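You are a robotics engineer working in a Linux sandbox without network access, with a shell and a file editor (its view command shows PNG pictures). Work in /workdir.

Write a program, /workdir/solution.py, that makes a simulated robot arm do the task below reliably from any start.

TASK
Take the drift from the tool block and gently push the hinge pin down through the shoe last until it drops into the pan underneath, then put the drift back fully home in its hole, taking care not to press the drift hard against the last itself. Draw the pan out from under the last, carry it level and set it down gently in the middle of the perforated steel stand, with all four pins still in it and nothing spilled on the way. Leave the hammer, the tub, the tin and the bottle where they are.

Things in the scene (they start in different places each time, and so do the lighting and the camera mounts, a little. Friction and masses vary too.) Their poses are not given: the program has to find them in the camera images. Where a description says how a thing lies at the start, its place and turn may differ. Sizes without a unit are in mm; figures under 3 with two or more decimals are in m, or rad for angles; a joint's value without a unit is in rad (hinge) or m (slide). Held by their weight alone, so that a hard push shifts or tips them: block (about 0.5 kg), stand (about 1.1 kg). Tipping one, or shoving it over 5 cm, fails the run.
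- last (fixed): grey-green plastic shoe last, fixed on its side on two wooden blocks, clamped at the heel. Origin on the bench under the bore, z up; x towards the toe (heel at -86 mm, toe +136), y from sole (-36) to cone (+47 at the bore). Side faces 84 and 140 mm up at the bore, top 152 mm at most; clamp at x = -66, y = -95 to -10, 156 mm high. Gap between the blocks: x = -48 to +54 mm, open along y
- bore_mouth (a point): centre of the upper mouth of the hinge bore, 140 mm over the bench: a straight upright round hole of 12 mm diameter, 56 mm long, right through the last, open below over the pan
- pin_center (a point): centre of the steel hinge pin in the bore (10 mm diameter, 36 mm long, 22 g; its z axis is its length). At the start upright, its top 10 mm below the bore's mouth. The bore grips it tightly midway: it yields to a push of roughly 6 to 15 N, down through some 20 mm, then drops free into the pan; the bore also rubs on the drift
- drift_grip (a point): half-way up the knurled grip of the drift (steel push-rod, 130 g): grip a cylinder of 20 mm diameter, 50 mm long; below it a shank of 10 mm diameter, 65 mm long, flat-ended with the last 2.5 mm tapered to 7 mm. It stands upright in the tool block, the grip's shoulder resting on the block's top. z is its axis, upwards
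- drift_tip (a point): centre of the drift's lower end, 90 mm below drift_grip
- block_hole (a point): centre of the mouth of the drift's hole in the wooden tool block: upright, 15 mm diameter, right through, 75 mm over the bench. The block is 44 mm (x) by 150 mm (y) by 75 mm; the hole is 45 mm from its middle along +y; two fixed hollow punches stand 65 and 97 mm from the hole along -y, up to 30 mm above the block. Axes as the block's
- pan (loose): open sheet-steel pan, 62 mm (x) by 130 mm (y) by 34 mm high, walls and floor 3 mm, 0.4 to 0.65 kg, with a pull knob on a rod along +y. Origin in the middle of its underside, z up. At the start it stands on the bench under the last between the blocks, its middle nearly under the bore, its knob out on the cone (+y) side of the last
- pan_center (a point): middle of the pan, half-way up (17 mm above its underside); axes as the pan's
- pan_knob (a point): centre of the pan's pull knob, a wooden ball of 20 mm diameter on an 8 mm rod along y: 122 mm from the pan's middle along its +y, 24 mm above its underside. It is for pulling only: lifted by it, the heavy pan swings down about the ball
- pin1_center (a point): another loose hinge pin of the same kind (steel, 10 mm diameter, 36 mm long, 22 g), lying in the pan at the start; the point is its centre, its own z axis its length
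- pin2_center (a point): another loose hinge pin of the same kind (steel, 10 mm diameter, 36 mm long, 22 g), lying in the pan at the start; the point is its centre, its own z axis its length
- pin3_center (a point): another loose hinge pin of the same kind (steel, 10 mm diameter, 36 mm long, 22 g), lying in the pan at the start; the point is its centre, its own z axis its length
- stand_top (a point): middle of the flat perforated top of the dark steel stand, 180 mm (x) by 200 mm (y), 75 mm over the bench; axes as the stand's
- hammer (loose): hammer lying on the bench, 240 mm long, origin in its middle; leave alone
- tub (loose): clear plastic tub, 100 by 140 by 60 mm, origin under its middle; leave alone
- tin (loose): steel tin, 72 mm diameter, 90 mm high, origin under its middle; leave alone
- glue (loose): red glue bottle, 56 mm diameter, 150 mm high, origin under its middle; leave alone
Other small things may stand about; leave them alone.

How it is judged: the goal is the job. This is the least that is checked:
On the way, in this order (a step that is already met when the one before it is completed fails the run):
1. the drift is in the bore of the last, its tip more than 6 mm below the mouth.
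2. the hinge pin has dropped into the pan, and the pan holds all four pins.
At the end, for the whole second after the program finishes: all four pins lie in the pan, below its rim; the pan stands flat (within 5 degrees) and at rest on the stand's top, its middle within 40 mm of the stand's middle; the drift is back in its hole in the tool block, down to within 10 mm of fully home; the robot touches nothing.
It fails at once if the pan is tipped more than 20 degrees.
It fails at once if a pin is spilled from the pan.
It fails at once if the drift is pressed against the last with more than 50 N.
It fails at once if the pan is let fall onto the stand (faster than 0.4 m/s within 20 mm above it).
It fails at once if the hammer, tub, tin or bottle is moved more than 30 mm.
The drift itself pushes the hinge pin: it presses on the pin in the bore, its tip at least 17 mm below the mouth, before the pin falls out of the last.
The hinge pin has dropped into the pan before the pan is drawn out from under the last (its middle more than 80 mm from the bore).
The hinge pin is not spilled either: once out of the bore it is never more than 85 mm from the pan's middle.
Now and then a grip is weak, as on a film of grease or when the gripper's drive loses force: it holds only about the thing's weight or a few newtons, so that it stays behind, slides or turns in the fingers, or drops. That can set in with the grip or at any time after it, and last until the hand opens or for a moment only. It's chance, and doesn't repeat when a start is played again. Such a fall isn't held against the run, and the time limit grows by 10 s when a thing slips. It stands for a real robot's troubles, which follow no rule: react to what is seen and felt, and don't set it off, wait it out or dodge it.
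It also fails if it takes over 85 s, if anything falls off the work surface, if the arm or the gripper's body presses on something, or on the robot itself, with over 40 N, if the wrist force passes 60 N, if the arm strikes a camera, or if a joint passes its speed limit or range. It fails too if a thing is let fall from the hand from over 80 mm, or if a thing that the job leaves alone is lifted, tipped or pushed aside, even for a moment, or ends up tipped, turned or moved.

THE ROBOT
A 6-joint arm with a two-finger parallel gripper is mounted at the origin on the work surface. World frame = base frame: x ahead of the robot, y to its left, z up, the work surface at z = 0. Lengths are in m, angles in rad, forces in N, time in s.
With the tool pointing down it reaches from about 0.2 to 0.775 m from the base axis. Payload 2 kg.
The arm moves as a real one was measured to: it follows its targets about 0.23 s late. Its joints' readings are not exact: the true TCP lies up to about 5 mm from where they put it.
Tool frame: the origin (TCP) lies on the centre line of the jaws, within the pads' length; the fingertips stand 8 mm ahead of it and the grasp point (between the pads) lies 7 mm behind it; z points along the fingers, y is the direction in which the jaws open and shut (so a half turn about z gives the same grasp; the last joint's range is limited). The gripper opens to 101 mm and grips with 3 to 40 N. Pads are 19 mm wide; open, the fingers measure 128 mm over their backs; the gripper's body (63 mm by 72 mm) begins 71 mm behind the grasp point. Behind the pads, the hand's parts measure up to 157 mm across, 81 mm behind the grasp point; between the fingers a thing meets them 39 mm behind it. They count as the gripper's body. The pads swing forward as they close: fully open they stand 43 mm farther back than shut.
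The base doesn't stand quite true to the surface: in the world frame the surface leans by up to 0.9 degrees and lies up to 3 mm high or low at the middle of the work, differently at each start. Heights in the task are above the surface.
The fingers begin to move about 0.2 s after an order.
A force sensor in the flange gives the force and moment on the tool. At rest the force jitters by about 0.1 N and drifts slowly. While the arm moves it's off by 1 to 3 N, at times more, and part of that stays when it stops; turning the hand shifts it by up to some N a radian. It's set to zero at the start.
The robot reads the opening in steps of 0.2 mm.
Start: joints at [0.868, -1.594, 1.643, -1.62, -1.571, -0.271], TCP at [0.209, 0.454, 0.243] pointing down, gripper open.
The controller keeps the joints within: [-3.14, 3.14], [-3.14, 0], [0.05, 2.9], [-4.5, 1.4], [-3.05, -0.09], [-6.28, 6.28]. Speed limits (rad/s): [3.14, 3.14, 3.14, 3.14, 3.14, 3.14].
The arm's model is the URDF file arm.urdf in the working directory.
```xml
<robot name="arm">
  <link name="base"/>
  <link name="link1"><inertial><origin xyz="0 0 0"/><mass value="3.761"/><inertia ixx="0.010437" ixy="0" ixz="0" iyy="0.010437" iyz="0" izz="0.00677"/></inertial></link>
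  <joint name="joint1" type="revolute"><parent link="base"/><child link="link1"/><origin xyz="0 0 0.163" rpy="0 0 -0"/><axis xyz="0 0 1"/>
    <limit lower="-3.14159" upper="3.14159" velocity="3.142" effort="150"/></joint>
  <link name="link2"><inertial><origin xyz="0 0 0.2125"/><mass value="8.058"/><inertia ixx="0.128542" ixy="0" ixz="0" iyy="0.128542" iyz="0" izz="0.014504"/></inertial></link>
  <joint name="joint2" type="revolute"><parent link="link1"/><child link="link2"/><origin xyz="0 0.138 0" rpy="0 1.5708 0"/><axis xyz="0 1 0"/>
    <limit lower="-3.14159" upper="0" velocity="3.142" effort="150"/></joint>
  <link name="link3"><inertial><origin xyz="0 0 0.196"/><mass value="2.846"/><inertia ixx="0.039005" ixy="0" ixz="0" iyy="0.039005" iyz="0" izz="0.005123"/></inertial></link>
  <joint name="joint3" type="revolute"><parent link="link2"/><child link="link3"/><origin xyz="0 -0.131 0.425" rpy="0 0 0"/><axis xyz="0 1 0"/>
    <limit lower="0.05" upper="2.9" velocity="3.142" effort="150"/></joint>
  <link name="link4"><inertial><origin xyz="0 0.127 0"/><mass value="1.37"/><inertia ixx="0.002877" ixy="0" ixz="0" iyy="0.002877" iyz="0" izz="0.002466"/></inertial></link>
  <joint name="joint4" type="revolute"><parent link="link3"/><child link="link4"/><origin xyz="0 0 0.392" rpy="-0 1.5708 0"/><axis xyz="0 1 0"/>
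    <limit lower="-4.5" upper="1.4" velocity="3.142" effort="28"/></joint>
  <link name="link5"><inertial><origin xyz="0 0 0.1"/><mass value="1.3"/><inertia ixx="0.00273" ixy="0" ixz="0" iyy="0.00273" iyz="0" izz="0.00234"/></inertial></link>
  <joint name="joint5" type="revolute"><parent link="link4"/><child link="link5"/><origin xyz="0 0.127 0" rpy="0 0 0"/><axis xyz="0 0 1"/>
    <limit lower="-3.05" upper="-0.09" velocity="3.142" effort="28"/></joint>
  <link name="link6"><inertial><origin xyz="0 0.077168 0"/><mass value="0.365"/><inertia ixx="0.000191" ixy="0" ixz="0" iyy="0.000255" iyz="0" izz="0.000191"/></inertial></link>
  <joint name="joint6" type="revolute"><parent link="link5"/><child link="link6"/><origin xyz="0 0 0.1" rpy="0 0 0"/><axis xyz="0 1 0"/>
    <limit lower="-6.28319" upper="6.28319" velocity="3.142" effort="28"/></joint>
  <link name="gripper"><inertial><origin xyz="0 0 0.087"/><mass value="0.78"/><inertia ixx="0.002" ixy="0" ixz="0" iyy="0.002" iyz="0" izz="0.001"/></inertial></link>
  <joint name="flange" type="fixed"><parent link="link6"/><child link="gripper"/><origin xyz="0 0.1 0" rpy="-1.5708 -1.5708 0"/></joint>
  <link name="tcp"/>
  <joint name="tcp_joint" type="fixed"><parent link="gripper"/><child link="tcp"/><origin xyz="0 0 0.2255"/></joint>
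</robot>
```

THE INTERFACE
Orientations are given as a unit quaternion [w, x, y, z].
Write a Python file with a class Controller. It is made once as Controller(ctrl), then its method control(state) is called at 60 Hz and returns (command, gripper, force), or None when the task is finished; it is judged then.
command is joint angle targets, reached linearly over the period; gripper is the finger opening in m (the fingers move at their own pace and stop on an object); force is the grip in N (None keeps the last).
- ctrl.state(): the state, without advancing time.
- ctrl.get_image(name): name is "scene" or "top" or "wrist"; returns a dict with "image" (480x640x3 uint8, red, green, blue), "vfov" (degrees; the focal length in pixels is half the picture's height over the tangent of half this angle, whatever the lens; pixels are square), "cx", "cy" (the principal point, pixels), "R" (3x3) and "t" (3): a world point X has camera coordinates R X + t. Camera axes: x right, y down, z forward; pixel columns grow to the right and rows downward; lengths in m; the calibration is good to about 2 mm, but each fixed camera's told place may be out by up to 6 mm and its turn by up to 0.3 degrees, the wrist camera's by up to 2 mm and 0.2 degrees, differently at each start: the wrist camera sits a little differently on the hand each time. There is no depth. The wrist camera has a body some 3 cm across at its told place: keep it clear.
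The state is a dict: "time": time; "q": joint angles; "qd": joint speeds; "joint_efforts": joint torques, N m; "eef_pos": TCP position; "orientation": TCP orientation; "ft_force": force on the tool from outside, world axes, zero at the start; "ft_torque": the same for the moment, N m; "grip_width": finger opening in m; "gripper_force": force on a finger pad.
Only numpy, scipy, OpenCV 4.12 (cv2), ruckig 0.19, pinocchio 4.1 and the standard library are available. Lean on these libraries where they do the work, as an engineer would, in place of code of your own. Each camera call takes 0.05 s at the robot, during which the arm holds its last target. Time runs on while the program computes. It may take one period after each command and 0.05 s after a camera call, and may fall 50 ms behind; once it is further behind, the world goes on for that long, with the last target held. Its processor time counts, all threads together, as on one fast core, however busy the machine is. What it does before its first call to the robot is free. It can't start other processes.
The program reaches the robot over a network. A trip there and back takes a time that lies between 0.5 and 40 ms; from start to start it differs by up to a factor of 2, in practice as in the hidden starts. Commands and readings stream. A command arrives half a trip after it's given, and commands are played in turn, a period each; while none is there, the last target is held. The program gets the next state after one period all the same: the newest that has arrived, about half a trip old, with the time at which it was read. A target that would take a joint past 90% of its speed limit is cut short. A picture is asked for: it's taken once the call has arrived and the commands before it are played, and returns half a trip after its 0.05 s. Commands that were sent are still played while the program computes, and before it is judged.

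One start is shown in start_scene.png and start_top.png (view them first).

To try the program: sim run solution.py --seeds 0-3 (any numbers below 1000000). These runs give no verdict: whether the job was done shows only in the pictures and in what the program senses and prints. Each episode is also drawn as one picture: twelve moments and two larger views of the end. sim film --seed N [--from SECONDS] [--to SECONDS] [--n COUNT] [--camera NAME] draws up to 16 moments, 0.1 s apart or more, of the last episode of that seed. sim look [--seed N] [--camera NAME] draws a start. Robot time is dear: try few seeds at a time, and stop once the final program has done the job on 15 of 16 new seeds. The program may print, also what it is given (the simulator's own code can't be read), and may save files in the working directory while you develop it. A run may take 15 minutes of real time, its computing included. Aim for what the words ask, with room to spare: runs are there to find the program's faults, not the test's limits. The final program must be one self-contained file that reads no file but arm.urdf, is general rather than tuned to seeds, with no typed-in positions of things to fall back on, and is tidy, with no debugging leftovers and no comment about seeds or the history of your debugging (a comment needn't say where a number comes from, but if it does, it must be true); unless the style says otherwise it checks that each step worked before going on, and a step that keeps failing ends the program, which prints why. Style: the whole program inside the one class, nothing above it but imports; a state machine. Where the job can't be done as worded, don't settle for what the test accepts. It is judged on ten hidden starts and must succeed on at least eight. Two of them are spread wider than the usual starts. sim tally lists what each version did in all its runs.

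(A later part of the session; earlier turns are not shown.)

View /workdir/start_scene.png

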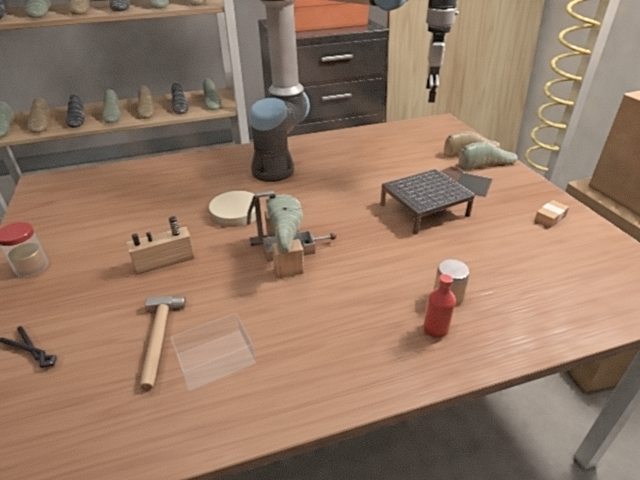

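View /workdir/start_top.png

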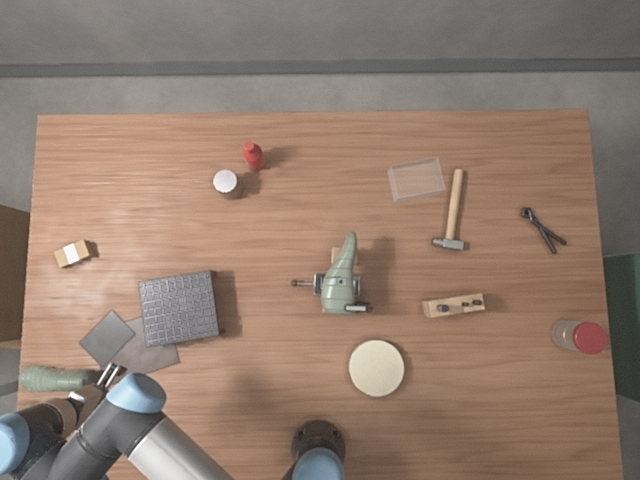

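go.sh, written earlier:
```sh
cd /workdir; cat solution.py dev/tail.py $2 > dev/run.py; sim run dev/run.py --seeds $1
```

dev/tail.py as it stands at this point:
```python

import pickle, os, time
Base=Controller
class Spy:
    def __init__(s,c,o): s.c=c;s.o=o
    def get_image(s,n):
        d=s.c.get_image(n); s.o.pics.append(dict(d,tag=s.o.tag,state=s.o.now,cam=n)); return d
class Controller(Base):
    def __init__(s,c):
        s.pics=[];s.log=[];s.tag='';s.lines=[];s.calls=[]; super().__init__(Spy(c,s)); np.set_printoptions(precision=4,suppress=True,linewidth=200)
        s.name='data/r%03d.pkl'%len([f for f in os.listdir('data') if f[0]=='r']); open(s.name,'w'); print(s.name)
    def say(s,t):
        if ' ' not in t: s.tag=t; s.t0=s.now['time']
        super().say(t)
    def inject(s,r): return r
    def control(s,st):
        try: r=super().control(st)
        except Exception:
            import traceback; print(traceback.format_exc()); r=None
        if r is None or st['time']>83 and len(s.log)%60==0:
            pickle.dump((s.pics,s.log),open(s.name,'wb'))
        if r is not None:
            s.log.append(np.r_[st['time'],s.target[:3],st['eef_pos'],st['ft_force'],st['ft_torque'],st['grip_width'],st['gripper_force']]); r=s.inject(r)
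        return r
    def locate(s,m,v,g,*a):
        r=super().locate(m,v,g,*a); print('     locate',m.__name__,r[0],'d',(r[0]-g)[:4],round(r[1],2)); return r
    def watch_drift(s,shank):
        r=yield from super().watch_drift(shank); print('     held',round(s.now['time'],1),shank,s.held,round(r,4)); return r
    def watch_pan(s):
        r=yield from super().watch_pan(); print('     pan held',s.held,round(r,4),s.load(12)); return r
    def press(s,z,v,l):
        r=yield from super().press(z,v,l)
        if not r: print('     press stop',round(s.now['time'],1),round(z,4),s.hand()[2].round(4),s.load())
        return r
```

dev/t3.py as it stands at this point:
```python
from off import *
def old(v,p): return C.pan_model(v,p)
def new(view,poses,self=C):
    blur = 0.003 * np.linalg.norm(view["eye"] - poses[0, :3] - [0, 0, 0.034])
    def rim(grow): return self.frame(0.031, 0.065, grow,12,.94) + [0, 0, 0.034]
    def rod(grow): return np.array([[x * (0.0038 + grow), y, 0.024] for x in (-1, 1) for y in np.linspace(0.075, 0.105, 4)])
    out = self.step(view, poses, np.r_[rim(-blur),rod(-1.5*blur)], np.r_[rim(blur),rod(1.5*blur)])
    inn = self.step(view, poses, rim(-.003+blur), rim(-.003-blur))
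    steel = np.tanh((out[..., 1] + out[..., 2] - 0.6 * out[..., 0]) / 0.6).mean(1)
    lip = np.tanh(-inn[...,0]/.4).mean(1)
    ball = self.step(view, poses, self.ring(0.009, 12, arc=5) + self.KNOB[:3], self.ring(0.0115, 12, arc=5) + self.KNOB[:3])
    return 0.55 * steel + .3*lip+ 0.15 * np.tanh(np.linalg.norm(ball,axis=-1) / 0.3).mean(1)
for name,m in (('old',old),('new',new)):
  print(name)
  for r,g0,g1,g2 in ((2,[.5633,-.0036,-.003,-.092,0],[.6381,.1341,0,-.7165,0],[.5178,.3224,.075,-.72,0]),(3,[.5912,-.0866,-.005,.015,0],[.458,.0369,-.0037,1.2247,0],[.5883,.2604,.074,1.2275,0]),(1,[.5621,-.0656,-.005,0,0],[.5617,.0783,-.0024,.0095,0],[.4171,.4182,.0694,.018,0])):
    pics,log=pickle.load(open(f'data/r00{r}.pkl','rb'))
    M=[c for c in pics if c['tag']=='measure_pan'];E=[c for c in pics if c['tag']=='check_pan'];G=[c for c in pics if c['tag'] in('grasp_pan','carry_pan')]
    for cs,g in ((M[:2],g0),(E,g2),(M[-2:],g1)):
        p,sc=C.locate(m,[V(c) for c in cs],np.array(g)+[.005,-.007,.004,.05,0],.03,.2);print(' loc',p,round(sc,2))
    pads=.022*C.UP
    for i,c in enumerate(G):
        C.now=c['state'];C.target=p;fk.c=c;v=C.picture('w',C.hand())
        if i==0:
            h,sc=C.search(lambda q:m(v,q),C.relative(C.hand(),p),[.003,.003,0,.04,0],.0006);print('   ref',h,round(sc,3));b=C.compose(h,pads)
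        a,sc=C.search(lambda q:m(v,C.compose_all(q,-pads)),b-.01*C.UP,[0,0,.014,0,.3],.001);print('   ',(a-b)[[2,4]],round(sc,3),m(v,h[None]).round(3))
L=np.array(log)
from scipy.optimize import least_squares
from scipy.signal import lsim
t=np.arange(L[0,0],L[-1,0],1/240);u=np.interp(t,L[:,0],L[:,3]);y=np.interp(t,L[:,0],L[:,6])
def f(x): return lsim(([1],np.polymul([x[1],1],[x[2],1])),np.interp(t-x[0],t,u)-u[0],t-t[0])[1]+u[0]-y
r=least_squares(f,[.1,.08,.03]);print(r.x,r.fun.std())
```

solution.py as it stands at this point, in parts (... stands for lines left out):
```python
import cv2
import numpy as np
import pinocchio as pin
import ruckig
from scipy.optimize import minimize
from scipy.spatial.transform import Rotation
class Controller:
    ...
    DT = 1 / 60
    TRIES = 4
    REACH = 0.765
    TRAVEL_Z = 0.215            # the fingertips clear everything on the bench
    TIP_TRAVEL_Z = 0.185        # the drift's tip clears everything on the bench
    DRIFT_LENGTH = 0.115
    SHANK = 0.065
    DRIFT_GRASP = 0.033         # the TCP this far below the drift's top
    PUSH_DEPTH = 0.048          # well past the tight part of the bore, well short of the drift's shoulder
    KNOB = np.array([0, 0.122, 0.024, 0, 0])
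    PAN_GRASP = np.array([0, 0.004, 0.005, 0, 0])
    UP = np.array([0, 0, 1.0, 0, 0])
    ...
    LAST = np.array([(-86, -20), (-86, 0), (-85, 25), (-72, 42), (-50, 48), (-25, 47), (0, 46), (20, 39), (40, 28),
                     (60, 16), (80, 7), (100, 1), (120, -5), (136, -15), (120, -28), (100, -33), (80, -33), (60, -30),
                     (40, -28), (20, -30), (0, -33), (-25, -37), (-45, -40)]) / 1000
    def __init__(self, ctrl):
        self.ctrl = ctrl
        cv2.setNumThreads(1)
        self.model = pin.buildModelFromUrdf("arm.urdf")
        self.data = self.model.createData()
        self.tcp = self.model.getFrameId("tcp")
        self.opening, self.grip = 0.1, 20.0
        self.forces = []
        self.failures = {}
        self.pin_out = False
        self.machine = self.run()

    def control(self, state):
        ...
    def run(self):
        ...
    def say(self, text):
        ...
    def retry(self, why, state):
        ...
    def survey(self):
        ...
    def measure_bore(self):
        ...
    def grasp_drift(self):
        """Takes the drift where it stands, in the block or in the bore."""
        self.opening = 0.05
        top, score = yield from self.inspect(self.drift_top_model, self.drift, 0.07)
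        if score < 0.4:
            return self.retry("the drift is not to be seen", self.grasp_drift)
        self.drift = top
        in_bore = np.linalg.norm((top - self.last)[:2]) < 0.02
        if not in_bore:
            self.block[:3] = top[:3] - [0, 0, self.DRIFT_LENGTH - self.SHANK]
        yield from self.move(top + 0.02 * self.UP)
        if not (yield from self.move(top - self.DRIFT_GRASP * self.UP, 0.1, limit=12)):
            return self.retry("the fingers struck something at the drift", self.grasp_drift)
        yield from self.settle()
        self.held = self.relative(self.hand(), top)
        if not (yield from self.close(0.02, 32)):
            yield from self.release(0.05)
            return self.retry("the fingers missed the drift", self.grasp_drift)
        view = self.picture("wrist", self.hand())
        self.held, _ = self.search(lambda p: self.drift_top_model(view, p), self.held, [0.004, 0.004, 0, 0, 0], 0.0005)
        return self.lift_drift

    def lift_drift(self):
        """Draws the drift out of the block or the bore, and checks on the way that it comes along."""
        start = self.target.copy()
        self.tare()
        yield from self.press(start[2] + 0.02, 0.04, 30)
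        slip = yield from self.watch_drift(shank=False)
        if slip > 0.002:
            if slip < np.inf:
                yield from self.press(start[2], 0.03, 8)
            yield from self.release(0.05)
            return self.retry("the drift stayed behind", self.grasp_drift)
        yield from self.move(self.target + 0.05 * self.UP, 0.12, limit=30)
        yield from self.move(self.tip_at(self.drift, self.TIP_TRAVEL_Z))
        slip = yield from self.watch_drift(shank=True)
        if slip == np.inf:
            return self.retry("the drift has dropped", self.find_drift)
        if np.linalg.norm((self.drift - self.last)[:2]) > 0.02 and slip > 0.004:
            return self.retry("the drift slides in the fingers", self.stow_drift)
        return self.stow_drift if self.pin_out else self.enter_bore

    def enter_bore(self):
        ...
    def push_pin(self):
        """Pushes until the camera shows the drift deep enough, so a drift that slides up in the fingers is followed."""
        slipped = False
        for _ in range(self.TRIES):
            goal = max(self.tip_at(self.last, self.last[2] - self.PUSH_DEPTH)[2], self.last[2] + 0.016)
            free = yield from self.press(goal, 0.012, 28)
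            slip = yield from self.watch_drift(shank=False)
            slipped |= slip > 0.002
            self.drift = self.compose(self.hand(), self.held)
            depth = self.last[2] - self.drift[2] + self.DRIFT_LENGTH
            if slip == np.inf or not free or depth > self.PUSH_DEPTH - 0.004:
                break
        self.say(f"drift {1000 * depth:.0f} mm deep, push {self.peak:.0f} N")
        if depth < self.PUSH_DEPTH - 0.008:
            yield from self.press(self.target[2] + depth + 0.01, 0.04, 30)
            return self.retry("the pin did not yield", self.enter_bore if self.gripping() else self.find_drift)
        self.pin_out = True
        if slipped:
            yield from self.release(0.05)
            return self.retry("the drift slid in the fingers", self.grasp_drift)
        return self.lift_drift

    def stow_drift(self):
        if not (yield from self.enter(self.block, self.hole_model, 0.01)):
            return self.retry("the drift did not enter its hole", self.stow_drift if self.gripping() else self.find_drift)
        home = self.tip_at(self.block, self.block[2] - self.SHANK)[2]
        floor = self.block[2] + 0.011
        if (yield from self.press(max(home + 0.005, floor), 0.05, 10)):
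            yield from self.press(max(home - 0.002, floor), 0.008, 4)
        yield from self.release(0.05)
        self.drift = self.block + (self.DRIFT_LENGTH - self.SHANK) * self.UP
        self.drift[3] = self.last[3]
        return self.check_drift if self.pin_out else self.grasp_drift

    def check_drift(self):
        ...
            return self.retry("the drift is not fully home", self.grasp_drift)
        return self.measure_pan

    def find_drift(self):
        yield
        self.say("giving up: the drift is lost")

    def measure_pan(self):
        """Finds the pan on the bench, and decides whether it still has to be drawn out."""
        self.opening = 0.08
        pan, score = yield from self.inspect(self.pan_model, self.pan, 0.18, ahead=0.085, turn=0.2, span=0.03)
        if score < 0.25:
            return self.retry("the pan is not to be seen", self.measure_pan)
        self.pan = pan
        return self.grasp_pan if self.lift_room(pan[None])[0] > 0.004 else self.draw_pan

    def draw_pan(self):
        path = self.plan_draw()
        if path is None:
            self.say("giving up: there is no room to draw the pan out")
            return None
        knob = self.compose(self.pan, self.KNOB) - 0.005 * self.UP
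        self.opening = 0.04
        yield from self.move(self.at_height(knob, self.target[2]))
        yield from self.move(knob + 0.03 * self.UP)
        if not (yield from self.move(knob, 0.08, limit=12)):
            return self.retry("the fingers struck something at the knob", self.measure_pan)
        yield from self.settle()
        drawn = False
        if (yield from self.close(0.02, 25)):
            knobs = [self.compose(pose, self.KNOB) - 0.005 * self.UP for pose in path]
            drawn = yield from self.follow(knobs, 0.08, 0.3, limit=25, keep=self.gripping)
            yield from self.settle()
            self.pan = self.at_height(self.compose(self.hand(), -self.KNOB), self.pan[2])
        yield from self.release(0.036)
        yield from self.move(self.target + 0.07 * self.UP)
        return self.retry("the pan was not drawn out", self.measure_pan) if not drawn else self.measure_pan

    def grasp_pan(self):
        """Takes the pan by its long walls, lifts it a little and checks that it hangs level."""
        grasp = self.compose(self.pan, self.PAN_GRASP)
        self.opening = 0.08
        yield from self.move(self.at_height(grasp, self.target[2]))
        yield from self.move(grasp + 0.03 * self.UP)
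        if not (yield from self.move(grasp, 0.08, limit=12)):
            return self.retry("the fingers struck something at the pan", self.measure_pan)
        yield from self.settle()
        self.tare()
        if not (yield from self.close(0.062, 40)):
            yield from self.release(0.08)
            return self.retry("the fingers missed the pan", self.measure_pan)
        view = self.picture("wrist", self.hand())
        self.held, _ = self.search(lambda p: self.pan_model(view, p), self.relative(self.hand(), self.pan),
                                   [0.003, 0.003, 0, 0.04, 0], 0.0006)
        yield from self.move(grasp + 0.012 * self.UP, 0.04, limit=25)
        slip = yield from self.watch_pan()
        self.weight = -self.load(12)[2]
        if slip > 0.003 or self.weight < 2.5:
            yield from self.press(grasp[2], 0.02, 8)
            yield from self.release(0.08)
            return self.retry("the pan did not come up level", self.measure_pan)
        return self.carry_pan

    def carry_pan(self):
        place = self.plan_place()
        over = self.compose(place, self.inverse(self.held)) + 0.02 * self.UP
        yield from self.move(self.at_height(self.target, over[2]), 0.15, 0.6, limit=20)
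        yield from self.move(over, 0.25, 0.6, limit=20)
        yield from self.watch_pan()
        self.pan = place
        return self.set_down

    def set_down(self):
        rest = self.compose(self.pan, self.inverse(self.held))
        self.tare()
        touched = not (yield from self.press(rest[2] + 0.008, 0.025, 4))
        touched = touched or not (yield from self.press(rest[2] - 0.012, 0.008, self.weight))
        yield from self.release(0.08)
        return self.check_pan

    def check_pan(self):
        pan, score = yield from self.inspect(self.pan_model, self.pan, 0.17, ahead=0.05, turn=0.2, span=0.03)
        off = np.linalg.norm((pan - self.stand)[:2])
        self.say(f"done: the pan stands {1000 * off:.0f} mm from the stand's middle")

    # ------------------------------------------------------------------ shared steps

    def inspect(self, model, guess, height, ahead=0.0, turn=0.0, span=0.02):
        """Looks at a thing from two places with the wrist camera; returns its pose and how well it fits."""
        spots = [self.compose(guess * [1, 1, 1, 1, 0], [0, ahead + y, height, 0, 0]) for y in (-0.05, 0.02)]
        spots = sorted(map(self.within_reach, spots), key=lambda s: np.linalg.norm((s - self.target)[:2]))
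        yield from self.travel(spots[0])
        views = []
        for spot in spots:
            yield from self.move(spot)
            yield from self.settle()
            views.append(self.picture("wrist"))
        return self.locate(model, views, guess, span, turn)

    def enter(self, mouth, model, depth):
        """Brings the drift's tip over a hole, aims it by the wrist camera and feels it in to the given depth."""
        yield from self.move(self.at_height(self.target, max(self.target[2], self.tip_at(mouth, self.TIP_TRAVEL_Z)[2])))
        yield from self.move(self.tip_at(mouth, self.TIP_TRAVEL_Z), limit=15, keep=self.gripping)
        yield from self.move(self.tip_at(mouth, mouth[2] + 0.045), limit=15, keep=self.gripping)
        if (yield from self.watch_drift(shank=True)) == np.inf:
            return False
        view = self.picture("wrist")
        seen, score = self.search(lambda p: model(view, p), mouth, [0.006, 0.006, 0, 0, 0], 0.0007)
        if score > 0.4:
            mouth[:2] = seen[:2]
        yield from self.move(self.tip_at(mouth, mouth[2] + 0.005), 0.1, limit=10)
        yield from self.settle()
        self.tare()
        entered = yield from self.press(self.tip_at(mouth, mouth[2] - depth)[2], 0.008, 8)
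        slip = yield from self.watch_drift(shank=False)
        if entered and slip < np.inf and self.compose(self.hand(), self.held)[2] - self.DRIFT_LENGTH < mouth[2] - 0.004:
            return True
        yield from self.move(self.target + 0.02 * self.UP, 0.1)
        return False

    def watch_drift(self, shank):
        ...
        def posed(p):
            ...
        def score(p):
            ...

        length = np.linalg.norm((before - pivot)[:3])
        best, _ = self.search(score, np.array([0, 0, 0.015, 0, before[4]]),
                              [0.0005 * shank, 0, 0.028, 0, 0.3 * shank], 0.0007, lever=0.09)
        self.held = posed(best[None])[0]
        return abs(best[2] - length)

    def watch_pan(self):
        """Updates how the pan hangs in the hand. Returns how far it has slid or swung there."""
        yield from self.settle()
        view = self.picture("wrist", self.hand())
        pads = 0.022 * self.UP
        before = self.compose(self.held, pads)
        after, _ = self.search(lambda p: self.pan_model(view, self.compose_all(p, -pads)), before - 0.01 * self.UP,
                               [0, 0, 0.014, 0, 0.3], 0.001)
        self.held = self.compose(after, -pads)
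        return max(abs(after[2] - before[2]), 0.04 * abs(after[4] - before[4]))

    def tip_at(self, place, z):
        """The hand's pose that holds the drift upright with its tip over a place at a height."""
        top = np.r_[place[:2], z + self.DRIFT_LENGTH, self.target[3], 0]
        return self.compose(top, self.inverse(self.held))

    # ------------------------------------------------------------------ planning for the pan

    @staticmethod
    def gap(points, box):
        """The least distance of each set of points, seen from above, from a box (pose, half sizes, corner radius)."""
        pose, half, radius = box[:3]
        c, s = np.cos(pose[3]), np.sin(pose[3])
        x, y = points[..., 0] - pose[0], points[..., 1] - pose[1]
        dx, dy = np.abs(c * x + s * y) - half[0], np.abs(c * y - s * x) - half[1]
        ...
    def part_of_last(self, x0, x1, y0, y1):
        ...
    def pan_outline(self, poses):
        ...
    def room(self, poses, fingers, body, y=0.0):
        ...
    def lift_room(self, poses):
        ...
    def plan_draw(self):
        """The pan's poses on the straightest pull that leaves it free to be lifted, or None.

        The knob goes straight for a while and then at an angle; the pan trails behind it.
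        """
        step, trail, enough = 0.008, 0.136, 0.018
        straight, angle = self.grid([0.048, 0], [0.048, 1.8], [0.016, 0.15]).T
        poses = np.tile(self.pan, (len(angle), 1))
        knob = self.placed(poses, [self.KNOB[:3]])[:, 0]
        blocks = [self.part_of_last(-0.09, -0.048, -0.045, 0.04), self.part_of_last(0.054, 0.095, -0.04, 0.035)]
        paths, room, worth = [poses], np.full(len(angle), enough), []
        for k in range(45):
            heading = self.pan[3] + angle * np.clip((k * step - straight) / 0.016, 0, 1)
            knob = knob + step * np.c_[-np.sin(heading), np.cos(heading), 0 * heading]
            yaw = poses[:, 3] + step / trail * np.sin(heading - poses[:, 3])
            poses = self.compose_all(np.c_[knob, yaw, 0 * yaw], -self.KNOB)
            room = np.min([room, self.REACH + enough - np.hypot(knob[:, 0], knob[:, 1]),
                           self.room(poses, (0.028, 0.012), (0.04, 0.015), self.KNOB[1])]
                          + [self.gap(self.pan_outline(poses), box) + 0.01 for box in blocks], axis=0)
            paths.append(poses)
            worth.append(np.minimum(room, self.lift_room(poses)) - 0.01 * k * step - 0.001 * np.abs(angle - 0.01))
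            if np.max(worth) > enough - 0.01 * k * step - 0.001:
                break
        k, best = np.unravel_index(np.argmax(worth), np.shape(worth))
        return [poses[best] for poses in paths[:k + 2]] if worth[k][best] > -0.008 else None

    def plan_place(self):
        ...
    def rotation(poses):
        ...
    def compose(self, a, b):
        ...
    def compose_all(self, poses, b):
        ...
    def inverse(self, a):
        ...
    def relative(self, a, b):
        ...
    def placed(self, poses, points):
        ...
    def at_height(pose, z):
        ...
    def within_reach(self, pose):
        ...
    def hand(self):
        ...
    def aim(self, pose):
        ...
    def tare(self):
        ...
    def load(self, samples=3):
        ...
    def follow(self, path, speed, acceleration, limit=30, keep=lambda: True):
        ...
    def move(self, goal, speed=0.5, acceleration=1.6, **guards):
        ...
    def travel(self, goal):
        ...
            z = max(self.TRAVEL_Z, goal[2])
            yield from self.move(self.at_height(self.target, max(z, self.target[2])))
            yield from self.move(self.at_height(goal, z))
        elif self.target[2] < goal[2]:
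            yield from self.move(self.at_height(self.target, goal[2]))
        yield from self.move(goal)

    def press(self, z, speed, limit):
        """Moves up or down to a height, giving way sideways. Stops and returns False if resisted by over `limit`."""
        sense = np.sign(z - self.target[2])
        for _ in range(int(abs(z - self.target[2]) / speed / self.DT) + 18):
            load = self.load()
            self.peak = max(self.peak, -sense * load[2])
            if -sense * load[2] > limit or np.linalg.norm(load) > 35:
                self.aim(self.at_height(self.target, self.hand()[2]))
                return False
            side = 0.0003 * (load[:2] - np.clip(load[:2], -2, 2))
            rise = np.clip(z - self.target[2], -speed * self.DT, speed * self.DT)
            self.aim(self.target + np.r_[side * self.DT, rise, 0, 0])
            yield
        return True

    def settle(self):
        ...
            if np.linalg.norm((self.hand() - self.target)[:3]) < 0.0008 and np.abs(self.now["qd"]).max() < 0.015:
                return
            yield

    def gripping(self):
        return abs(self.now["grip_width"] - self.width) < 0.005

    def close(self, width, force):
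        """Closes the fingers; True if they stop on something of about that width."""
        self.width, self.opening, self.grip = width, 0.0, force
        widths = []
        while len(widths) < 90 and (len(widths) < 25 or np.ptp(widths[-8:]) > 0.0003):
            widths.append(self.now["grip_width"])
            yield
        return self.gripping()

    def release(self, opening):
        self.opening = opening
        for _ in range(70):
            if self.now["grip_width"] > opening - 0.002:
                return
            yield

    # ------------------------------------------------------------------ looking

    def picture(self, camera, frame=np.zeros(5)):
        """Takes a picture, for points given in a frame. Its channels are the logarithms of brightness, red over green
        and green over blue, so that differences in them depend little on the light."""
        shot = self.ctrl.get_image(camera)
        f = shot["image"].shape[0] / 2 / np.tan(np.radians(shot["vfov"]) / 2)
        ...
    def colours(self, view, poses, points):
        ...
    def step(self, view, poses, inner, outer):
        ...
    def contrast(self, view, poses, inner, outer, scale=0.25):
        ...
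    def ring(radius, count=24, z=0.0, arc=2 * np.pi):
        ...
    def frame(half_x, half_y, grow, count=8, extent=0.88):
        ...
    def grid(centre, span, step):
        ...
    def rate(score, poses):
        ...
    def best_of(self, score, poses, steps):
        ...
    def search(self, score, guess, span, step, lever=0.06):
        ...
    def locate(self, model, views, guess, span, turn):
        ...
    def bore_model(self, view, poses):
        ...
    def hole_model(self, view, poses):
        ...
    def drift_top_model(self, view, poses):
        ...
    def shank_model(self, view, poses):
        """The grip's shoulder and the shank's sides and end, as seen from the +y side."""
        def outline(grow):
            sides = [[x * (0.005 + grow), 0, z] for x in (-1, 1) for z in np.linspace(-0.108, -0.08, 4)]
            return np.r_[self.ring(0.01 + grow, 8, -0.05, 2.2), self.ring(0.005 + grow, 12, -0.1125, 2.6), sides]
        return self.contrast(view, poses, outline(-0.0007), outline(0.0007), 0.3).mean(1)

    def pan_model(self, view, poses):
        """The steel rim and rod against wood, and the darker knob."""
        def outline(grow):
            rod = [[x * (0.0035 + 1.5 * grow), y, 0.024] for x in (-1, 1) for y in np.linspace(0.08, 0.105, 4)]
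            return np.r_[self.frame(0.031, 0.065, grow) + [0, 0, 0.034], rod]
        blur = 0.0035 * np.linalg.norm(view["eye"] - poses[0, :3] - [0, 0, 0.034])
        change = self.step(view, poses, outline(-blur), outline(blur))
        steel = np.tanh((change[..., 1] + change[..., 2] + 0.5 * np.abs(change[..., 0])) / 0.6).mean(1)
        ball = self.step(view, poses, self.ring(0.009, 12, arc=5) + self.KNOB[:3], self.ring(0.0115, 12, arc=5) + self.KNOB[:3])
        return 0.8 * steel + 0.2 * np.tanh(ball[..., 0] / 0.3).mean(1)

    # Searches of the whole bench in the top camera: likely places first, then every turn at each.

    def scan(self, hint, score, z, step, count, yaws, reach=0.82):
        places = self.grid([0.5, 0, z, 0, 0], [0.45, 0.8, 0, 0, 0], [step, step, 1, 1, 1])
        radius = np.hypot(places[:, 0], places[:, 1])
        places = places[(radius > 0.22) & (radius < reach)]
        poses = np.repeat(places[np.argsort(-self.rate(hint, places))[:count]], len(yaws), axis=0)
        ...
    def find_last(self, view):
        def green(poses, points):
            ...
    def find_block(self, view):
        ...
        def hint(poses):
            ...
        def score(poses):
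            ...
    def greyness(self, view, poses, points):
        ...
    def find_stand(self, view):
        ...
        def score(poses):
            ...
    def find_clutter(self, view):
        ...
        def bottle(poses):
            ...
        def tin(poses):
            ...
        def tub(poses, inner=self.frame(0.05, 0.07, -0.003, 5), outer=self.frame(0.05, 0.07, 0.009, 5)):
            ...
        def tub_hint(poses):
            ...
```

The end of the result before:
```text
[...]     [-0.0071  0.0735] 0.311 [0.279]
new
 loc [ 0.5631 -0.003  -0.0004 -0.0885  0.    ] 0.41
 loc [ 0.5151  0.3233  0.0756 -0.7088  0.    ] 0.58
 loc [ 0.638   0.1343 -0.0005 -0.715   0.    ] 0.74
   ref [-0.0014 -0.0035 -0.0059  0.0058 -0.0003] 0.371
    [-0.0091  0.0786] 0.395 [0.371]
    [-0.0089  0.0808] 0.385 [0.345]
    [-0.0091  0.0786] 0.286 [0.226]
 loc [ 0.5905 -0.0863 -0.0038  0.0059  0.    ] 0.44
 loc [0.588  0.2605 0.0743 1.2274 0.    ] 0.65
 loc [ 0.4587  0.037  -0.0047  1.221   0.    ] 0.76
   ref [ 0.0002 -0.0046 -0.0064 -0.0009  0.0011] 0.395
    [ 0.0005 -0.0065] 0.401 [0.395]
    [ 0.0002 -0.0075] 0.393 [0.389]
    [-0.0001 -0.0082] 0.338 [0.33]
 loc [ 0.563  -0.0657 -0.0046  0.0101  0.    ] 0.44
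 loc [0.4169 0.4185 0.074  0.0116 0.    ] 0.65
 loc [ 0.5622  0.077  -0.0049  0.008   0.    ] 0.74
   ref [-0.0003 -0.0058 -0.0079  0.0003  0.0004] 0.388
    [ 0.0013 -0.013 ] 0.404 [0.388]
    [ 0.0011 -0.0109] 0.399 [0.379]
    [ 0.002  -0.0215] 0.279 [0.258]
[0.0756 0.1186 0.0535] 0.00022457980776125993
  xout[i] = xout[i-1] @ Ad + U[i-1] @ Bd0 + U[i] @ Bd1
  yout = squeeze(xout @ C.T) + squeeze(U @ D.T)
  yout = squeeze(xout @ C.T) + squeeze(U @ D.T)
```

```bash
cd /workdir; python3 - <<'E'
s=open('solution.py').read()
def rep(a,b):
    global s
    assert s.count(a)==1,(s.count(a),a)
    s=s.replace(a,b)
def between(a,b,new):
    global s
    i=s.index(a);j=s.index(b,i); s=s[:i]+new+s[j:]
between('    def pan_model','    # Searches of','''    def pan_model(self, view, poses, rear=-0.07):
        """The steel rim and rod, greyer and brighter than what is behind them, and the knob. Of the rim only the
        part ahead of y = `rear` is used."""
        def outline(grow):
            rod = [[x * (0.0035 + 1.5 * grow), y, 0.024] for x in (-1, 1) for y in np.linspace(0.08, 0.105, 4)]
            rim = self.frame(0.031, 0.065, grow, 10, 0.92) + [0, 0, 0.034]
            return np.r_[rim[rim[:, 1] > rear], rod]

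        blur = 0.0035 * np.linalg.norm(view["eye"] - poses[0, :3] - [0, 0, 0.034])
        change = self.step(view, poses, outline(-blur), outline(blur))
        steel = np.tanh((change[..., 1] + change[..., 2] + 0.7 * np.maximum(-change[..., 0], 0)) / 0.6).mean(1)
        inner, outer = (self.ring(radius, 12, arc=5) + self.KNOB[:3] for radius in (0.009, 0.0115))
        return 0.8 * steel + 0.2 * self.contrast(view, poses, inner, outer, 0.4).mean(1)

''')
between('    def watch_pan','    def tip_at','''    def watch_pan(self):
        """Updates how the pan hangs in the hand. Returns how far it has slid or swung there: infinite if it is gone."""
        yield from self.settle()
        if not self.gripping():
            return np.inf
        view = self.picture("wrist", self.hand())
        pads = 0.022 * self.UP
        before = self.compose(self.held, pads)

        def score(poses):
            return self.pan_model(view, self.compose_all(poses, -pads), 0)

        after, fit = self.search(score, before - 0.01 * self.UP, [0, 0, 0.014, 0, 0.3], 0.001)
        # In one view a slide and a swing can nearly cancel, so a new pose has to fit clearly better.
        if fit < score(before[None])[0] + 0.12:
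            return 0.0
        self.held = self.compose(after, -pads)
        return max(abs(after[2] - before[2]), 0.04 * abs(after[4] - before[4]))

''')
between('    def measure_pan','    # ------------------------------------------------------------------ shared','''    def measure_pan(self):
        """Finds the pan, on the bench or on the stand, and picks what is still to be done with it."""
        self.opening = 0.08
        on_stand = self.gap(self.pan[None, :3], (self.stand, [0.09, 0.1], 0)) < 0
        guess = self.at_height(self.pan, self.stand[2] if on_stand else self.last[2] - 0.14)
        wide = 1 + self.failures.get("the pan has dropped", 0) + self.failures.get("the pan is not to be seen", 0)
        pan, score = yield from self.inspect(self.pan_model, guess, 0.18, 0.085, 0.15 * wide, 0.02 * wide)
        if score < 0.27:
            return self.retry("the pan is not to be seen", self.measure_pan)
        self.pan = pan
        if not on_stand and self.lift_room(pan[None])[0] < 0.002:
            return self.retry("the pan is not yet clear", self.draw_pan) if self.drawn else self.draw_pan
        if not self.levelled:
            return self.level_pins
        if not on_stand:
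            return self.grasp_pan
        off = np.linalg.norm((pan - self.stand)[:2])
        if off > 0.02:
            return self.retry("the pan is not in the middle of the stand", self.grasp_pan)
        self.say(f"done: the pan stands {1000 * off:.0f} mm from the middle of the stand")
        return None

    def draw_pan(self):
        path = self.plan_draw()
        if path is None:
            self.say("giving up: there is no room to draw the pan out")
            return None
        knobs = [self.compose(pose, self.KNOB) - 0.004 * self.UP for pose in path]
        self.opening = 0.04
        if not (yield from self.descend(knobs[0])):
            return self.retry("the fingers struck something at the knob", self.measure_pan)
        if (yield from self.close(0.02, 25)):
            yield from self.follow(knobs[1:], 0.1, 0.3, limit=25, keep=self.gripping)
            self.pan = self.compose(self.hand(), -self.KNOB)
            yield from self.settle()
            if self.gripping():
                self.pan = self.compose(self.hand(), -self.KNOB)
        self.drawn = True
        yield from self.release(0.034)
        yield from self.move(self.target + 0.06 * self.UP)
        return self.measure_pan

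    def level_pins(self):
        """The hinge pin can land on its end and stand above the rim: the shut fingers sweep it over, passing above
        the pins that lie."""
        self.opening = 0.0
        start, end = (self.compose(self.pan, [0, y, 0.035, 0, 0]) for y in (-0.032, 0.022))
        swept = (yield from self.descend(start, 6)) and (yield from self.move(end, 0.06, limit=6))
        yield from self.move(self.target + 0.022 * self.UP)
        if not swept and self.retry("the fingers met something in the pan", True):
            return self.measure_pan
        self.levelled = swept
        yield from self.release(0.08, 0.07)
        return self.grasp_pan if swept else None

    def grasp_pan(self):
        """Takes the pan by its long walls, lifts it a little and checks that it hangs level."""
        grasp = self.compose(self.pan, self.PAN_GRASP)
        self.opening = 0.08
        if not (yield from self.descend(grasp)):
            return self.retry("the fingers struck something at the pan", self.measure_pan)
        self.tare()
        if not (yield from self.close(0.062, 40)):
            yield from self.release(0.08)
            return self.retry("the fingers missed the pan", self.measure_pan)
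        view = self.picture("wrist", self.hand())
        self.held, _ = self.search(lambda p: self.pan_model(view, p, 0), self.relative(self.hand(), self.pan),
                                   [0.003, 0.003, 0, 0.04, 0], 0.0006)
        yield from self.move(grasp + 0.012 * self.UP, 0.04, limit=25)
        slip = yield from self.watch_pan()
        self.weight = -self.load(12)[2]
        if slip > 0.003 or self.weight < 2.5 or not self.firm():
            yield from self.press(grasp[2], 0.02, 5)
            yield from self.release(0.08)
            return self.retry("the pan did not come up firmly", self.measure_pan)
        return self.carry_pan

    def carry_pan(self):
        place = self.plan_place()
        over = self.compose(place, self.inverse(self.held)) + 0.02 * self.UP
        arrived = ((yield from self.move(self.at_height(self.target, over[2]), 0.2, 0.7, limit=20, keep=self.gripping))
                   and (yield from self.move(over, 0.3, 0.7, limit=20, keep=self.gripping)))
        self.pan = self.compose(self.hand(), self.held) * [1, 1, 1, 1, 0]
        if (yield from self.watch_pan()) == np.inf:
            yield from self.move(self.target + 0.04 * self.UP)
            return self.retry("the pan has dropped", self.measure_pan)
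        if not arrived:
            yield from self.move(self.target + 0.02 * self.UP, 0.1, limit=20)
            return self.retry("the pan struck something", self.carry_pan)
        self.pan = place
        return self.set_down

    def set_down(self):
        """Lowers the pan until the stand takes its weight."""
        rest = self.compose(self.pan, self.inverse(self.held))
        yield from self.move(self.at_height(rest, max(self.target[2], rest[2] + 0.01)), 0.1, limit=15)
        self.tare()
        if (yield from self.press(rest[2] + 0.008, 0.03, 4, linger=0)):
            yield from self.press(rest[2] - 0.02, 0.009, 0.9 * self.weight)
        yield from self.release(0.08)
        return self.measure_pan

''')
rep('''    def enter(self, mouth''','''    def descend(self, goal, limit=12):
        """Comes straight down to a pose, slowly at the end; False if something is in the way."""
        yield from self.move(self.at_height(goal, self.target[2]))
        if self.target[2] > goal[2] + 0.05:
            yield from self.move(goal + 0.035 * self.UP, limit=20)
        yield from self.release(self.opening, self.opening)
        arrived = yield from self.move(goal, 0.08, limit=limit)
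        yield from self.settle()
        return arrived

    def enter(self, mouth''')
between('    def release','    # ------------------------------------------------------------------ looking','''    def release(self, opening):
        """Sets the fingers to an opening and waits until they are nearly there."""
        self.opening = opening
        for _ in range(70):
            if abs(self.now["grip_width"] - opening) < 0.004:
                return
            yield

''')
rep("self.release(self.opening, self.opening)","self.release(self.opening)")
rep("        yield from self.release(0.08, 0.07)\n","        yield from self.release(0.08)\n")
rep('''    def close(self''','''    def firm(self):
        return self.gripping() and self.now["gripper_force"] > 0.4 * self.grip

    def close(self''')
rep("def press(self, z, speed, limit):","def press(self, z, speed, limit, linger=18):")
rep("self.DT) + 18):","self.DT) + 1 + linger):")
rep("        self.pin_out = False\n","        self.pin_out = self.drawn = self.levelled = False\n")
rep('''        yield from self.move(top + 0.02 * self.UP)
        if not (yield from self.move(top - self.DRIFT_GRASP * self.UP, 0.1, limit=12)):
            return self.retry("the fingers struck something at the drift", self.grasp_drift)
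        yield from self.settle()
''','''        if not (yield from self.descend(top - self.DRIFT_GRASP * self.UP)):
            return self.retry("the fingers struck something at the drift", self.grasp_drift)
''')
rep("        if slip > 0.002:\n            if slip < np.inf:","        if slip > 0.003 or not self.firm():\n            if slip < np.inf:")
rep("slipped |= slip > 0.002","slipped |= slip > 0.003 or not self.firm()")
rep("self.press(max(home + 0.005, floor), 0.05, 10)","self.press(max(home + 0.005, floor), 0.05, 10, linger=0)")
rep("np.minimum(room, self.lift_room(poses)) - 0.01 * k * step - 0.001 * np.abs(angle - 0.01))","np.minimum(room, self.lift_room(poses) - 0.006 * np.abs(yaw - self.pan[3]))\n                         - 0.01 * k * step - 0.001 * np.abs(angle - 0.01))")
open('solution.py','w').write(s)
t=open('dev/tail.py').read().replace("def press(s,z,v,l):","def press(s,z,v,l,**k):").replace("press(z,v,l)\n","press(z,v,l,**k)\n")
open('dev/tail.py','w').write(t)
E
python3 - <<'E'
s=open('/workdir/dev/t3.py').read()
s=s.replace("(('old',old),('new',new))","(('old',old),)").replace("lambda q:m(v,","lambda q:m2(v,").replace("m(v,h[None])","m2(v,h[None])").replace("def old","def m2(v,p): return C.pan_model(v,p,0)\ndef old")
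open('/workdir/dev/t3.py','w').write(s[:s.index('L=np.array')])
E
python3 dev/t3.py; bash dev/go.sh 1,18,28,5
```

```text
old
 loc [ 0.5637 -0.0029  0.001  -0.0833  0.    ] 0.47
 loc [ 0.5154  0.3238  0.0771 -0.7072  0.    ] 0.58
 loc [ 0.6378  0.1338 -0.001  -0.7124  0.    ] 0.79
   ref [-0.0016 -0.0039 -0.0064 -0.0018 -0.0003] 0.711
    [-0.0004  0.0031] 0.712 [0.711]
    [-0.0008  0.0076] 0.701 [0.7]
    [-0.0016  0.0123] 0.484 [0.474]
 loc [ 0.5915 -0.0865 -0.0053  0.0135  0.    ] 0.5
 loc [0.5883 0.2604 0.0741 1.2238 0.    ] 0.67
 loc [ 0.4587  0.0371 -0.0044  1.221   0.    ] 0.81
   ref [-0.0001 -0.0045 -0.0062 -0.0051  0.0011] 0.722
    [ 0.001  -0.0129] 0.724 [0.722]
    [ 0.0011 -0.0148] 0.721 [0.716]
    [-0.0002 -0.003 ] 0.61 [0.604]
 loc [ 0.5619 -0.0656 -0.0039 -0.0009  0.    ] 0.53
 loc [0.417  0.418  0.0732 0.0108 0.    ] 0.67
 loc [ 0.5622  0.077  -0.0041  0.007   0.    ] 0.84
   ref [-0.0006 -0.0058 -0.0071 -0.0017  0.0004] 0.717
    [ 0.0015 -0.0141] 0.723 [0.717]
    [ 0.0015 -0.0138] 0.716 [0.709]
    [ 0.0019 -0.02  ] 0.517 [0.507]
seed 1: ran (79.08 s, 1.67 s of it while the program computed)
  peaks (forces smoothed over 0.04 s; joint_speed as a share of its limit): {'wrist_N': 10.41, 'joint_speed': 0.42}
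  printed:
    data/r005.pkl
      0.0 s  survey
      0.0 s  measure_bore
         locate bore_model [ 0.564   0.0045  0.1404 -0.1191  0.    ] d [-0.0003 -0.0037  0.0004  0.    ] 0.7
      3.5 s  grasp_drift
         locate drift_top_model [ 0.4476 -0.4278  0.1251 -0.1191  0.    ] d [ 0.0072 -0.003  -0.0003  0.    ] 0.7
      9.3 s  lift_drift
         held 10.2 False [-0.0018 -0.0009  0.0321  0.     -0.0001] 0.0002
         held 12.1 True [-0.0015 -0.0008  0.0259  0.     -0.003 ] 0.0062
     12.1 s  the drift slides in the fingers
     12.1 s  stow_drift
         held 13.7 True [-0.0014 -0.0008  0.0261  0.     -0.0028] 0.0002
         held 17.1 False [-0.0014 -0.0008  0.0256  0.     -0.0028] 0.0005
         press stop 19.1 0.0975 0.0989 [-0.5052  0.0412  4.2715]
     19.5 s  grasp_drift
         locate drift_top_model [ 0.4478 -0.4273  0.1253 -0.1191  0.    ] d [0.0008 0.0009 0.0002 0.    ] 0.7
     24.6 s  lift_drift
         held 25.6 False [-0.0009 -0.0007  0.0323  0.     -0.0001] 0.0001
         held 27.4 True [-0.0015 -0.0006  0.0328  0.     -0.0046] 0.0005
     27.4 s  enter_bore
         held 29.4 True [-0.0014 -0.0006  0.0327  0.     -0.0039] 0.0
         held 32.5 False [-0.0014 -0.0006  0.0324  0.     -0.0039] 0.0003
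     32.5 s  push_pin
         held 36.3 False [-0.0014 -0.0006  0.0326  0.     -0.0039] 0.0002
     36.3 s  drift 47 mm deep, push 7 N
     36.3 s  lift_drift
         held 37.2 False [-0.0014 -0.0006  0.0327  0.     -0.0039] 0.0001
         held 38.7 True [-0.0015 -0.0005  0.0328  0.     -0.005 ] 0.0001
     38.7 s  stow_drift
         held 41.2 True [-0.0013 -0.0005  0.0333  0.     -0.0046] 0.0005
         held 44.6 False [-0.0013 -0.0006  0.0323  0.     -0.0046] 0.001
         press stop 46.5 0.0909 0.0923 [-0.5779  0.7177  4.2484]
     47.0 s  check_drift
         locate drift_top_model [ 0.4477 -0.4276  0.1251 -0.1191  0.    ] d [ 0.0007  0.0006 -0.0002  0.    ] 0.69
     49.4 s  measure_pan
         locate pan_model [ 0.5636 -0.003   0.0004 -0.0846  0.    ] d [-0.0004 -0.0075  0.      0.0346] 0.47
     53.3 s  draw_pan
     59.9 s  measure_pan
         locate pan_model [ 0.637   0.1341 -0.0006 -0.7019 -0.0007] d [-0.0004 -0.0003 -0.001   0.0201] 0.79
     62.5 s  level_pins
     67.2 s  grasp_pan
         pan held [-0.0014 -0.0034 -0.0057 -0.0009 -0.0009] 0.0 [ 0.4859  0.1007 -6.0869]
     70.3 s  carry_pan
         pan held [-0.0014 -0.0034 -0.0057 -0.0009 -0.0009] 0.0 [ 0.4069  0.113  -5.4708]
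     73.0 s  set_down
         press stop 74.5 0.061 0.0818 [-1.5606 -0.6513  7.4077]
     74.8 s  measure_pan
         locate pan_model [ 0.5158  0.3236  0.0756 -0.6951  0.    ] d [-0.0005 -0.0008  0.0002  0.0068] 0.61
     77.6 s  done: the pan stands 1 mm from the middle of the stand
seed 18: ran (63.65 s, 1.38 s of it while the program computed)
  peaks (forces smoothed over 0.04 s; joint_speed as a share of its limit): {'wrist_N': 9.29, 'joint_speed': 0.36}
  printed:
    data/r004.pkl
      0.0 s  survey
      0.0 s  measure_bore
         locate bore_model [ 0.6617  0.0015  0.1444 -0.229   0.    ] d [-0.0009  0.0015  0.0044  0.    ] 0.79
      3.8 s  grasp_drift
         locate drift_top_model [ 0.4085 -0.3709  0.1238 -0.229   0.    ] d [ 0.0023 -0.0043 -0.0056  0.    ] 0.79
      9.5 s  lift_drift
         held 10.5 False [ 0.     -0.0007  0.0321  0.     -0.0001] 0.0004
         held 12.3 True [ 0.0008 -0.0007  0.0323  0.      0.0008] 0.0002
     12.3 s  enter_bore
         held 14.3 True [ 0.0009 -0.0007  0.0323  0.      0.0026] 0.0
         held 17.5 False [ 0.0009 -0.0007  0.0315  0.      0.0026] 0.0008
     17.5 s  push_pin
         held 21.2 False [ 0.0009 -0.0007  0.0318  0.      0.0026] 0.0002
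     21.2 s  drift 47 mm deep, push 6 N
     21.2 s  lift_drift
         held 22.1 False [ 0.0009 -0.0007  0.0319  0.      0.0026] 0.0001
         held 23.6 True [ 0.0005 -0.0008  0.0325  0.      0.0065] 0.0006
     23.6 s  stow_drift
         held 26.1 True [ 0.0007 -0.0008  0.0323  0.      0.0063] 0.0002
         held 29.5 False [ 0.0007 -0.0008  0.032   0.      0.0063] 0.0003
         press stop 31.5 0.0898 0.0909 [-0.52   -0.1481  5.1627]
     31.9 s  check_drift
         locate drift_top_model [ 0.4084 -0.3707  0.1231 -0.229   0.    ] d [-0.0006  0.0005 -0.0006  0.    ] 0.79
     34.4 s  measure_pan
         locate pan_model [ 0.6693  0.0018  0.0031 -0.1589  0.    ] d [ 0.0077  0.0003 -0.0013  0.0701] 0.54
     38.2 s  draw_pan
     44.4 s  measure_pan
         locate pan_model [ 0.658   0.1423  0.0039  0.2247 -0.0003] d [-0.0004  0.0009 -0.0005 -0.0016] 0.81
     46.8 s  level_pins
     51.4 s  grasp_pan
         pan held [ 0.0005 -0.0045 -0.0054  0.0017  0.0002] 0.0 [-0.0814  0.3494 -5.6174]
     54.5 s  carry_pan
         pan held [ 0.0005 -0.0045 -0.0054  0.0017  0.0002] 0.0 [ 0.9104 -0.2549 -4.5968]
     57.3 s  set_down
         press stop 59.2 0.0648 0.082 [-2.1925 -0.3427  5.9519]
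     59.5 s  measure_pan
         locate pan_model [0.4525 0.3324 0.0776 0.2207 0.    ] d [-0.0007  0.0004 -0.0018 -0.004 ] 0.73
     62.2 s  done: the pan stands 1 mm from the middle of the stand
seed 28: ran (64.43 s, 1.39 s of it while the program computed)
  peaks (forces smoothed over 0.04 s; joint_speed as a share of its limit): {'wrist_N': 7.87, 'joint_speed': 0.42}
  printed:
    data/r006.pkl
      0.0 s  survey
      0.0 s  measure_bore
         locate bore_model [ 0.582  -0.0085  0.1421 -0.1183  0.    ] d [-0.0023  0.0032  0.0021  0.    ] 0.82
      3.7 s  grasp_drift
         locate drift_top_model [ 0.4265 -0.3869  0.1234 -0.1183  0.    ] d [ 0.0042 -0.0007 -0.0037  0.    ] 0.81
      9.4 s  lift_drift
         held 10.3 False [-0.001  -0.0011  0.0323  0.     -0.0001] 0.0
         held 12.1 True [-0.0005 -0.0012  0.0322  0.      0.0021] 0.0001
     12.1 s  enter_bore
         held 14.1 True [-0.0005 -0.0013  0.0327  0.      0.0072] 0.0004
         held 17.1 False [-0.0005 -0.0013  0.0317  0.      0.0072] 0.0009
     17.1 s  push_pin
         held 20.9 False [-0.0005 -0.0013  0.0322  0.      0.0072] 0.0004
     20.9 s  drift 47 mm deep, push 8 N
     20.9 s  lift_drift
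         held 21.8 False [-0.0005 -0.0013  0.0322  0.      0.0072] 0.0
         held 23.2 True [-0.0007 -0.0014  0.0327  0.      0.0094] 0.0005
     23.2 s  stow_drift
         held 25.7 True [-0.0008 -0.0014  0.0325  0.      0.0092] 0.0002
         held 29.1 False [-0.0008 -0.0014  0.0323  0.      0.0092] 0.0003
         press stop 31.1 0.0892 0.0905 [-0.4912  0.7028  5.5522]
     31.5 s  check_drift
         locate drift_top_model [ 0.4275 -0.3862  0.1234 -0.1183  0.    ] d [-0.      0.0009 -0.      0.    ] 0.81
     34.0 s  measure_pan
         locate pan_model [ 0.5862 -0.0009  0.0019 -0.1271  0.    ] d [ 0.0042  0.0076 -0.0003 -0.0087] 0.56
     37.7 s  draw_pan
     44.4 s  measure_pan
         locate pan_model [ 0.6575  0.1091  0.0017 -0.8209  0.0005] d [-0.0008 -0.0003 -0.0004  0.0024] 0.88
     46.9 s  level_pins
     51.5 s  grasp_pan
         pan held [-0.0006 -0.0042 -0.0054  0.0005 -0.0005] 0.0 [ 0.1401  0.1229 -7.6685]
     55.0 s  carry_pan
         pan held [-0.0006 -0.0042 -0.0054  0.0005 -0.0005] 0.0 [ 0.5429  0.1085 -7.3504]
     58.1 s  set_down
         press stop 59.7 0.0625 0.082 [-1.0861 -0.2825  6.9306]
     60.0 s  measure_pan
         locate pan_model [ 0.5938  0.3148  0.0763 -0.824   0.    ] d [ 0.0002 -0.0001 -0.0008 -0.0031] 0.71
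     62.8 s  done: the pan stands 0 mm from the middle of the stand
seed 5: ran (62.22 s, 1.02 s of it while the program computed)
  peaks (forces smoothed over 0.04 s; joint_speed as a share of its limit): {'wrist_N': 9.14, 'joint_speed': 0.44}
  printed:
    data/r007.pkl
      0.0 s  survey
      0.0 s  measure_bore
         locate bore_model [ 0.5245 -0.0361  0.1375 -0.1568  0.    ] d [ 0.      0.0054 -0.0025  0.    ] 0.77
      3.5 s  grasp_drift
         locate drift_top_model [ 0.505  -0.2251  0.1178 -0.1568  0.    ] d [ 0.0039 -0.0024 -0.0047  0.    ] 0.84
      8.9 s  lift_drift
         held 9.8 False [ 0.0001 -0.0006  0.0327  0.     -0.0001] 0.0002
         held 11.7 True [ 0.0005 -0.0009  0.0326  0.      0.0122] 0.0001
     11.7 s  enter_bore
         held 13.2 True [ 0.0008 -0.001   0.0325  0.      0.0159] 0.0001
         held 16.3 False [ 0.0008 -0.001   0.0325  0.      0.0159] 0.0
     16.3 s  push_pin
         held 20.1 False [ 0.0008 -0.001   0.0318  0.      0.0159] 0.0007
     20.1 s  drift 48 mm deep, push 8 N
     20.1 s  lift_drift
         held 21.0 False [ 0.0008 -0.001   0.0327  0.      0.0159] 0.001
         held 22.5 True [ 0.0007 -0.001   0.0329  0.      0.015 ] 0.0002
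     22.5 s  stow_drift
         held 24.6 True [ 0.0007 -0.001   0.0326  0.      0.0175] 0.0003
         held 28.0 False [ 0.0007 -0.001   0.0326  0.      0.0175] 0.0
         press stop 30.0 0.0832 0.0849 [-1.0533 -0.1061  5.8382]
     30.4 s  check_drift
         locate drift_top_model [ 0.505  -0.2237  0.1192 -0.1568  0.    ] d [0.0002 0.0009 0.0014 0.    ] 0.84
     32.9 s  measure_pan
         locate pan_model [ 0.5194 -0.038  -0.0061 -0.1515  0.    ] d [-0.0051 -0.0019 -0.0036  0.0053] 0.54
     36.3 s  draw_pan
     42.5 s  measure_pan
         locate pan_model [ 0.5404  0.096  -0.003  -0.1562 -0.0002] d [ 0.     -0.0001 -0.0004 -0.0045] 0.85
     44.9 s  level_pins
     49.5 s  grasp_pan
         pan held [ 0.0009 -0.0044 -0.0053 -0.0001 -0.    ] 0.0 [-0.3308 -0.083  -7.9486]
     53.0 s  carry_pan
         pan held [ 0.0009 -0.0044 -0.0053 -0.0001 -0.    ] 0.0 [-0.1944 -0.4216 -7.2503]
     56.5 s  set_down
         press stop 57.6 0.0578 0.0819 [-0.8202  0.2036  8.1227]
     58.0 s  measure_pan
         locate pan_model [ 0.4147  0.435   0.0773 -0.1564  0.    ] d [-0.0001  0.0004  0.0048 -0.0002] 0.69
     60.8 s  done: the pan stands 0 mm from the middle of the stand
seed 1 drawn, picture: /workdir/pics/film_11_1.png
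seed 5 drawn, picture: /workdir/pics/film_11_5.png
seed 18 drawn, picture: /workdir/pics/film_11_18.png
seed 28 drawn, picture: /workdir/pics/film_11_28.png
4 run
```

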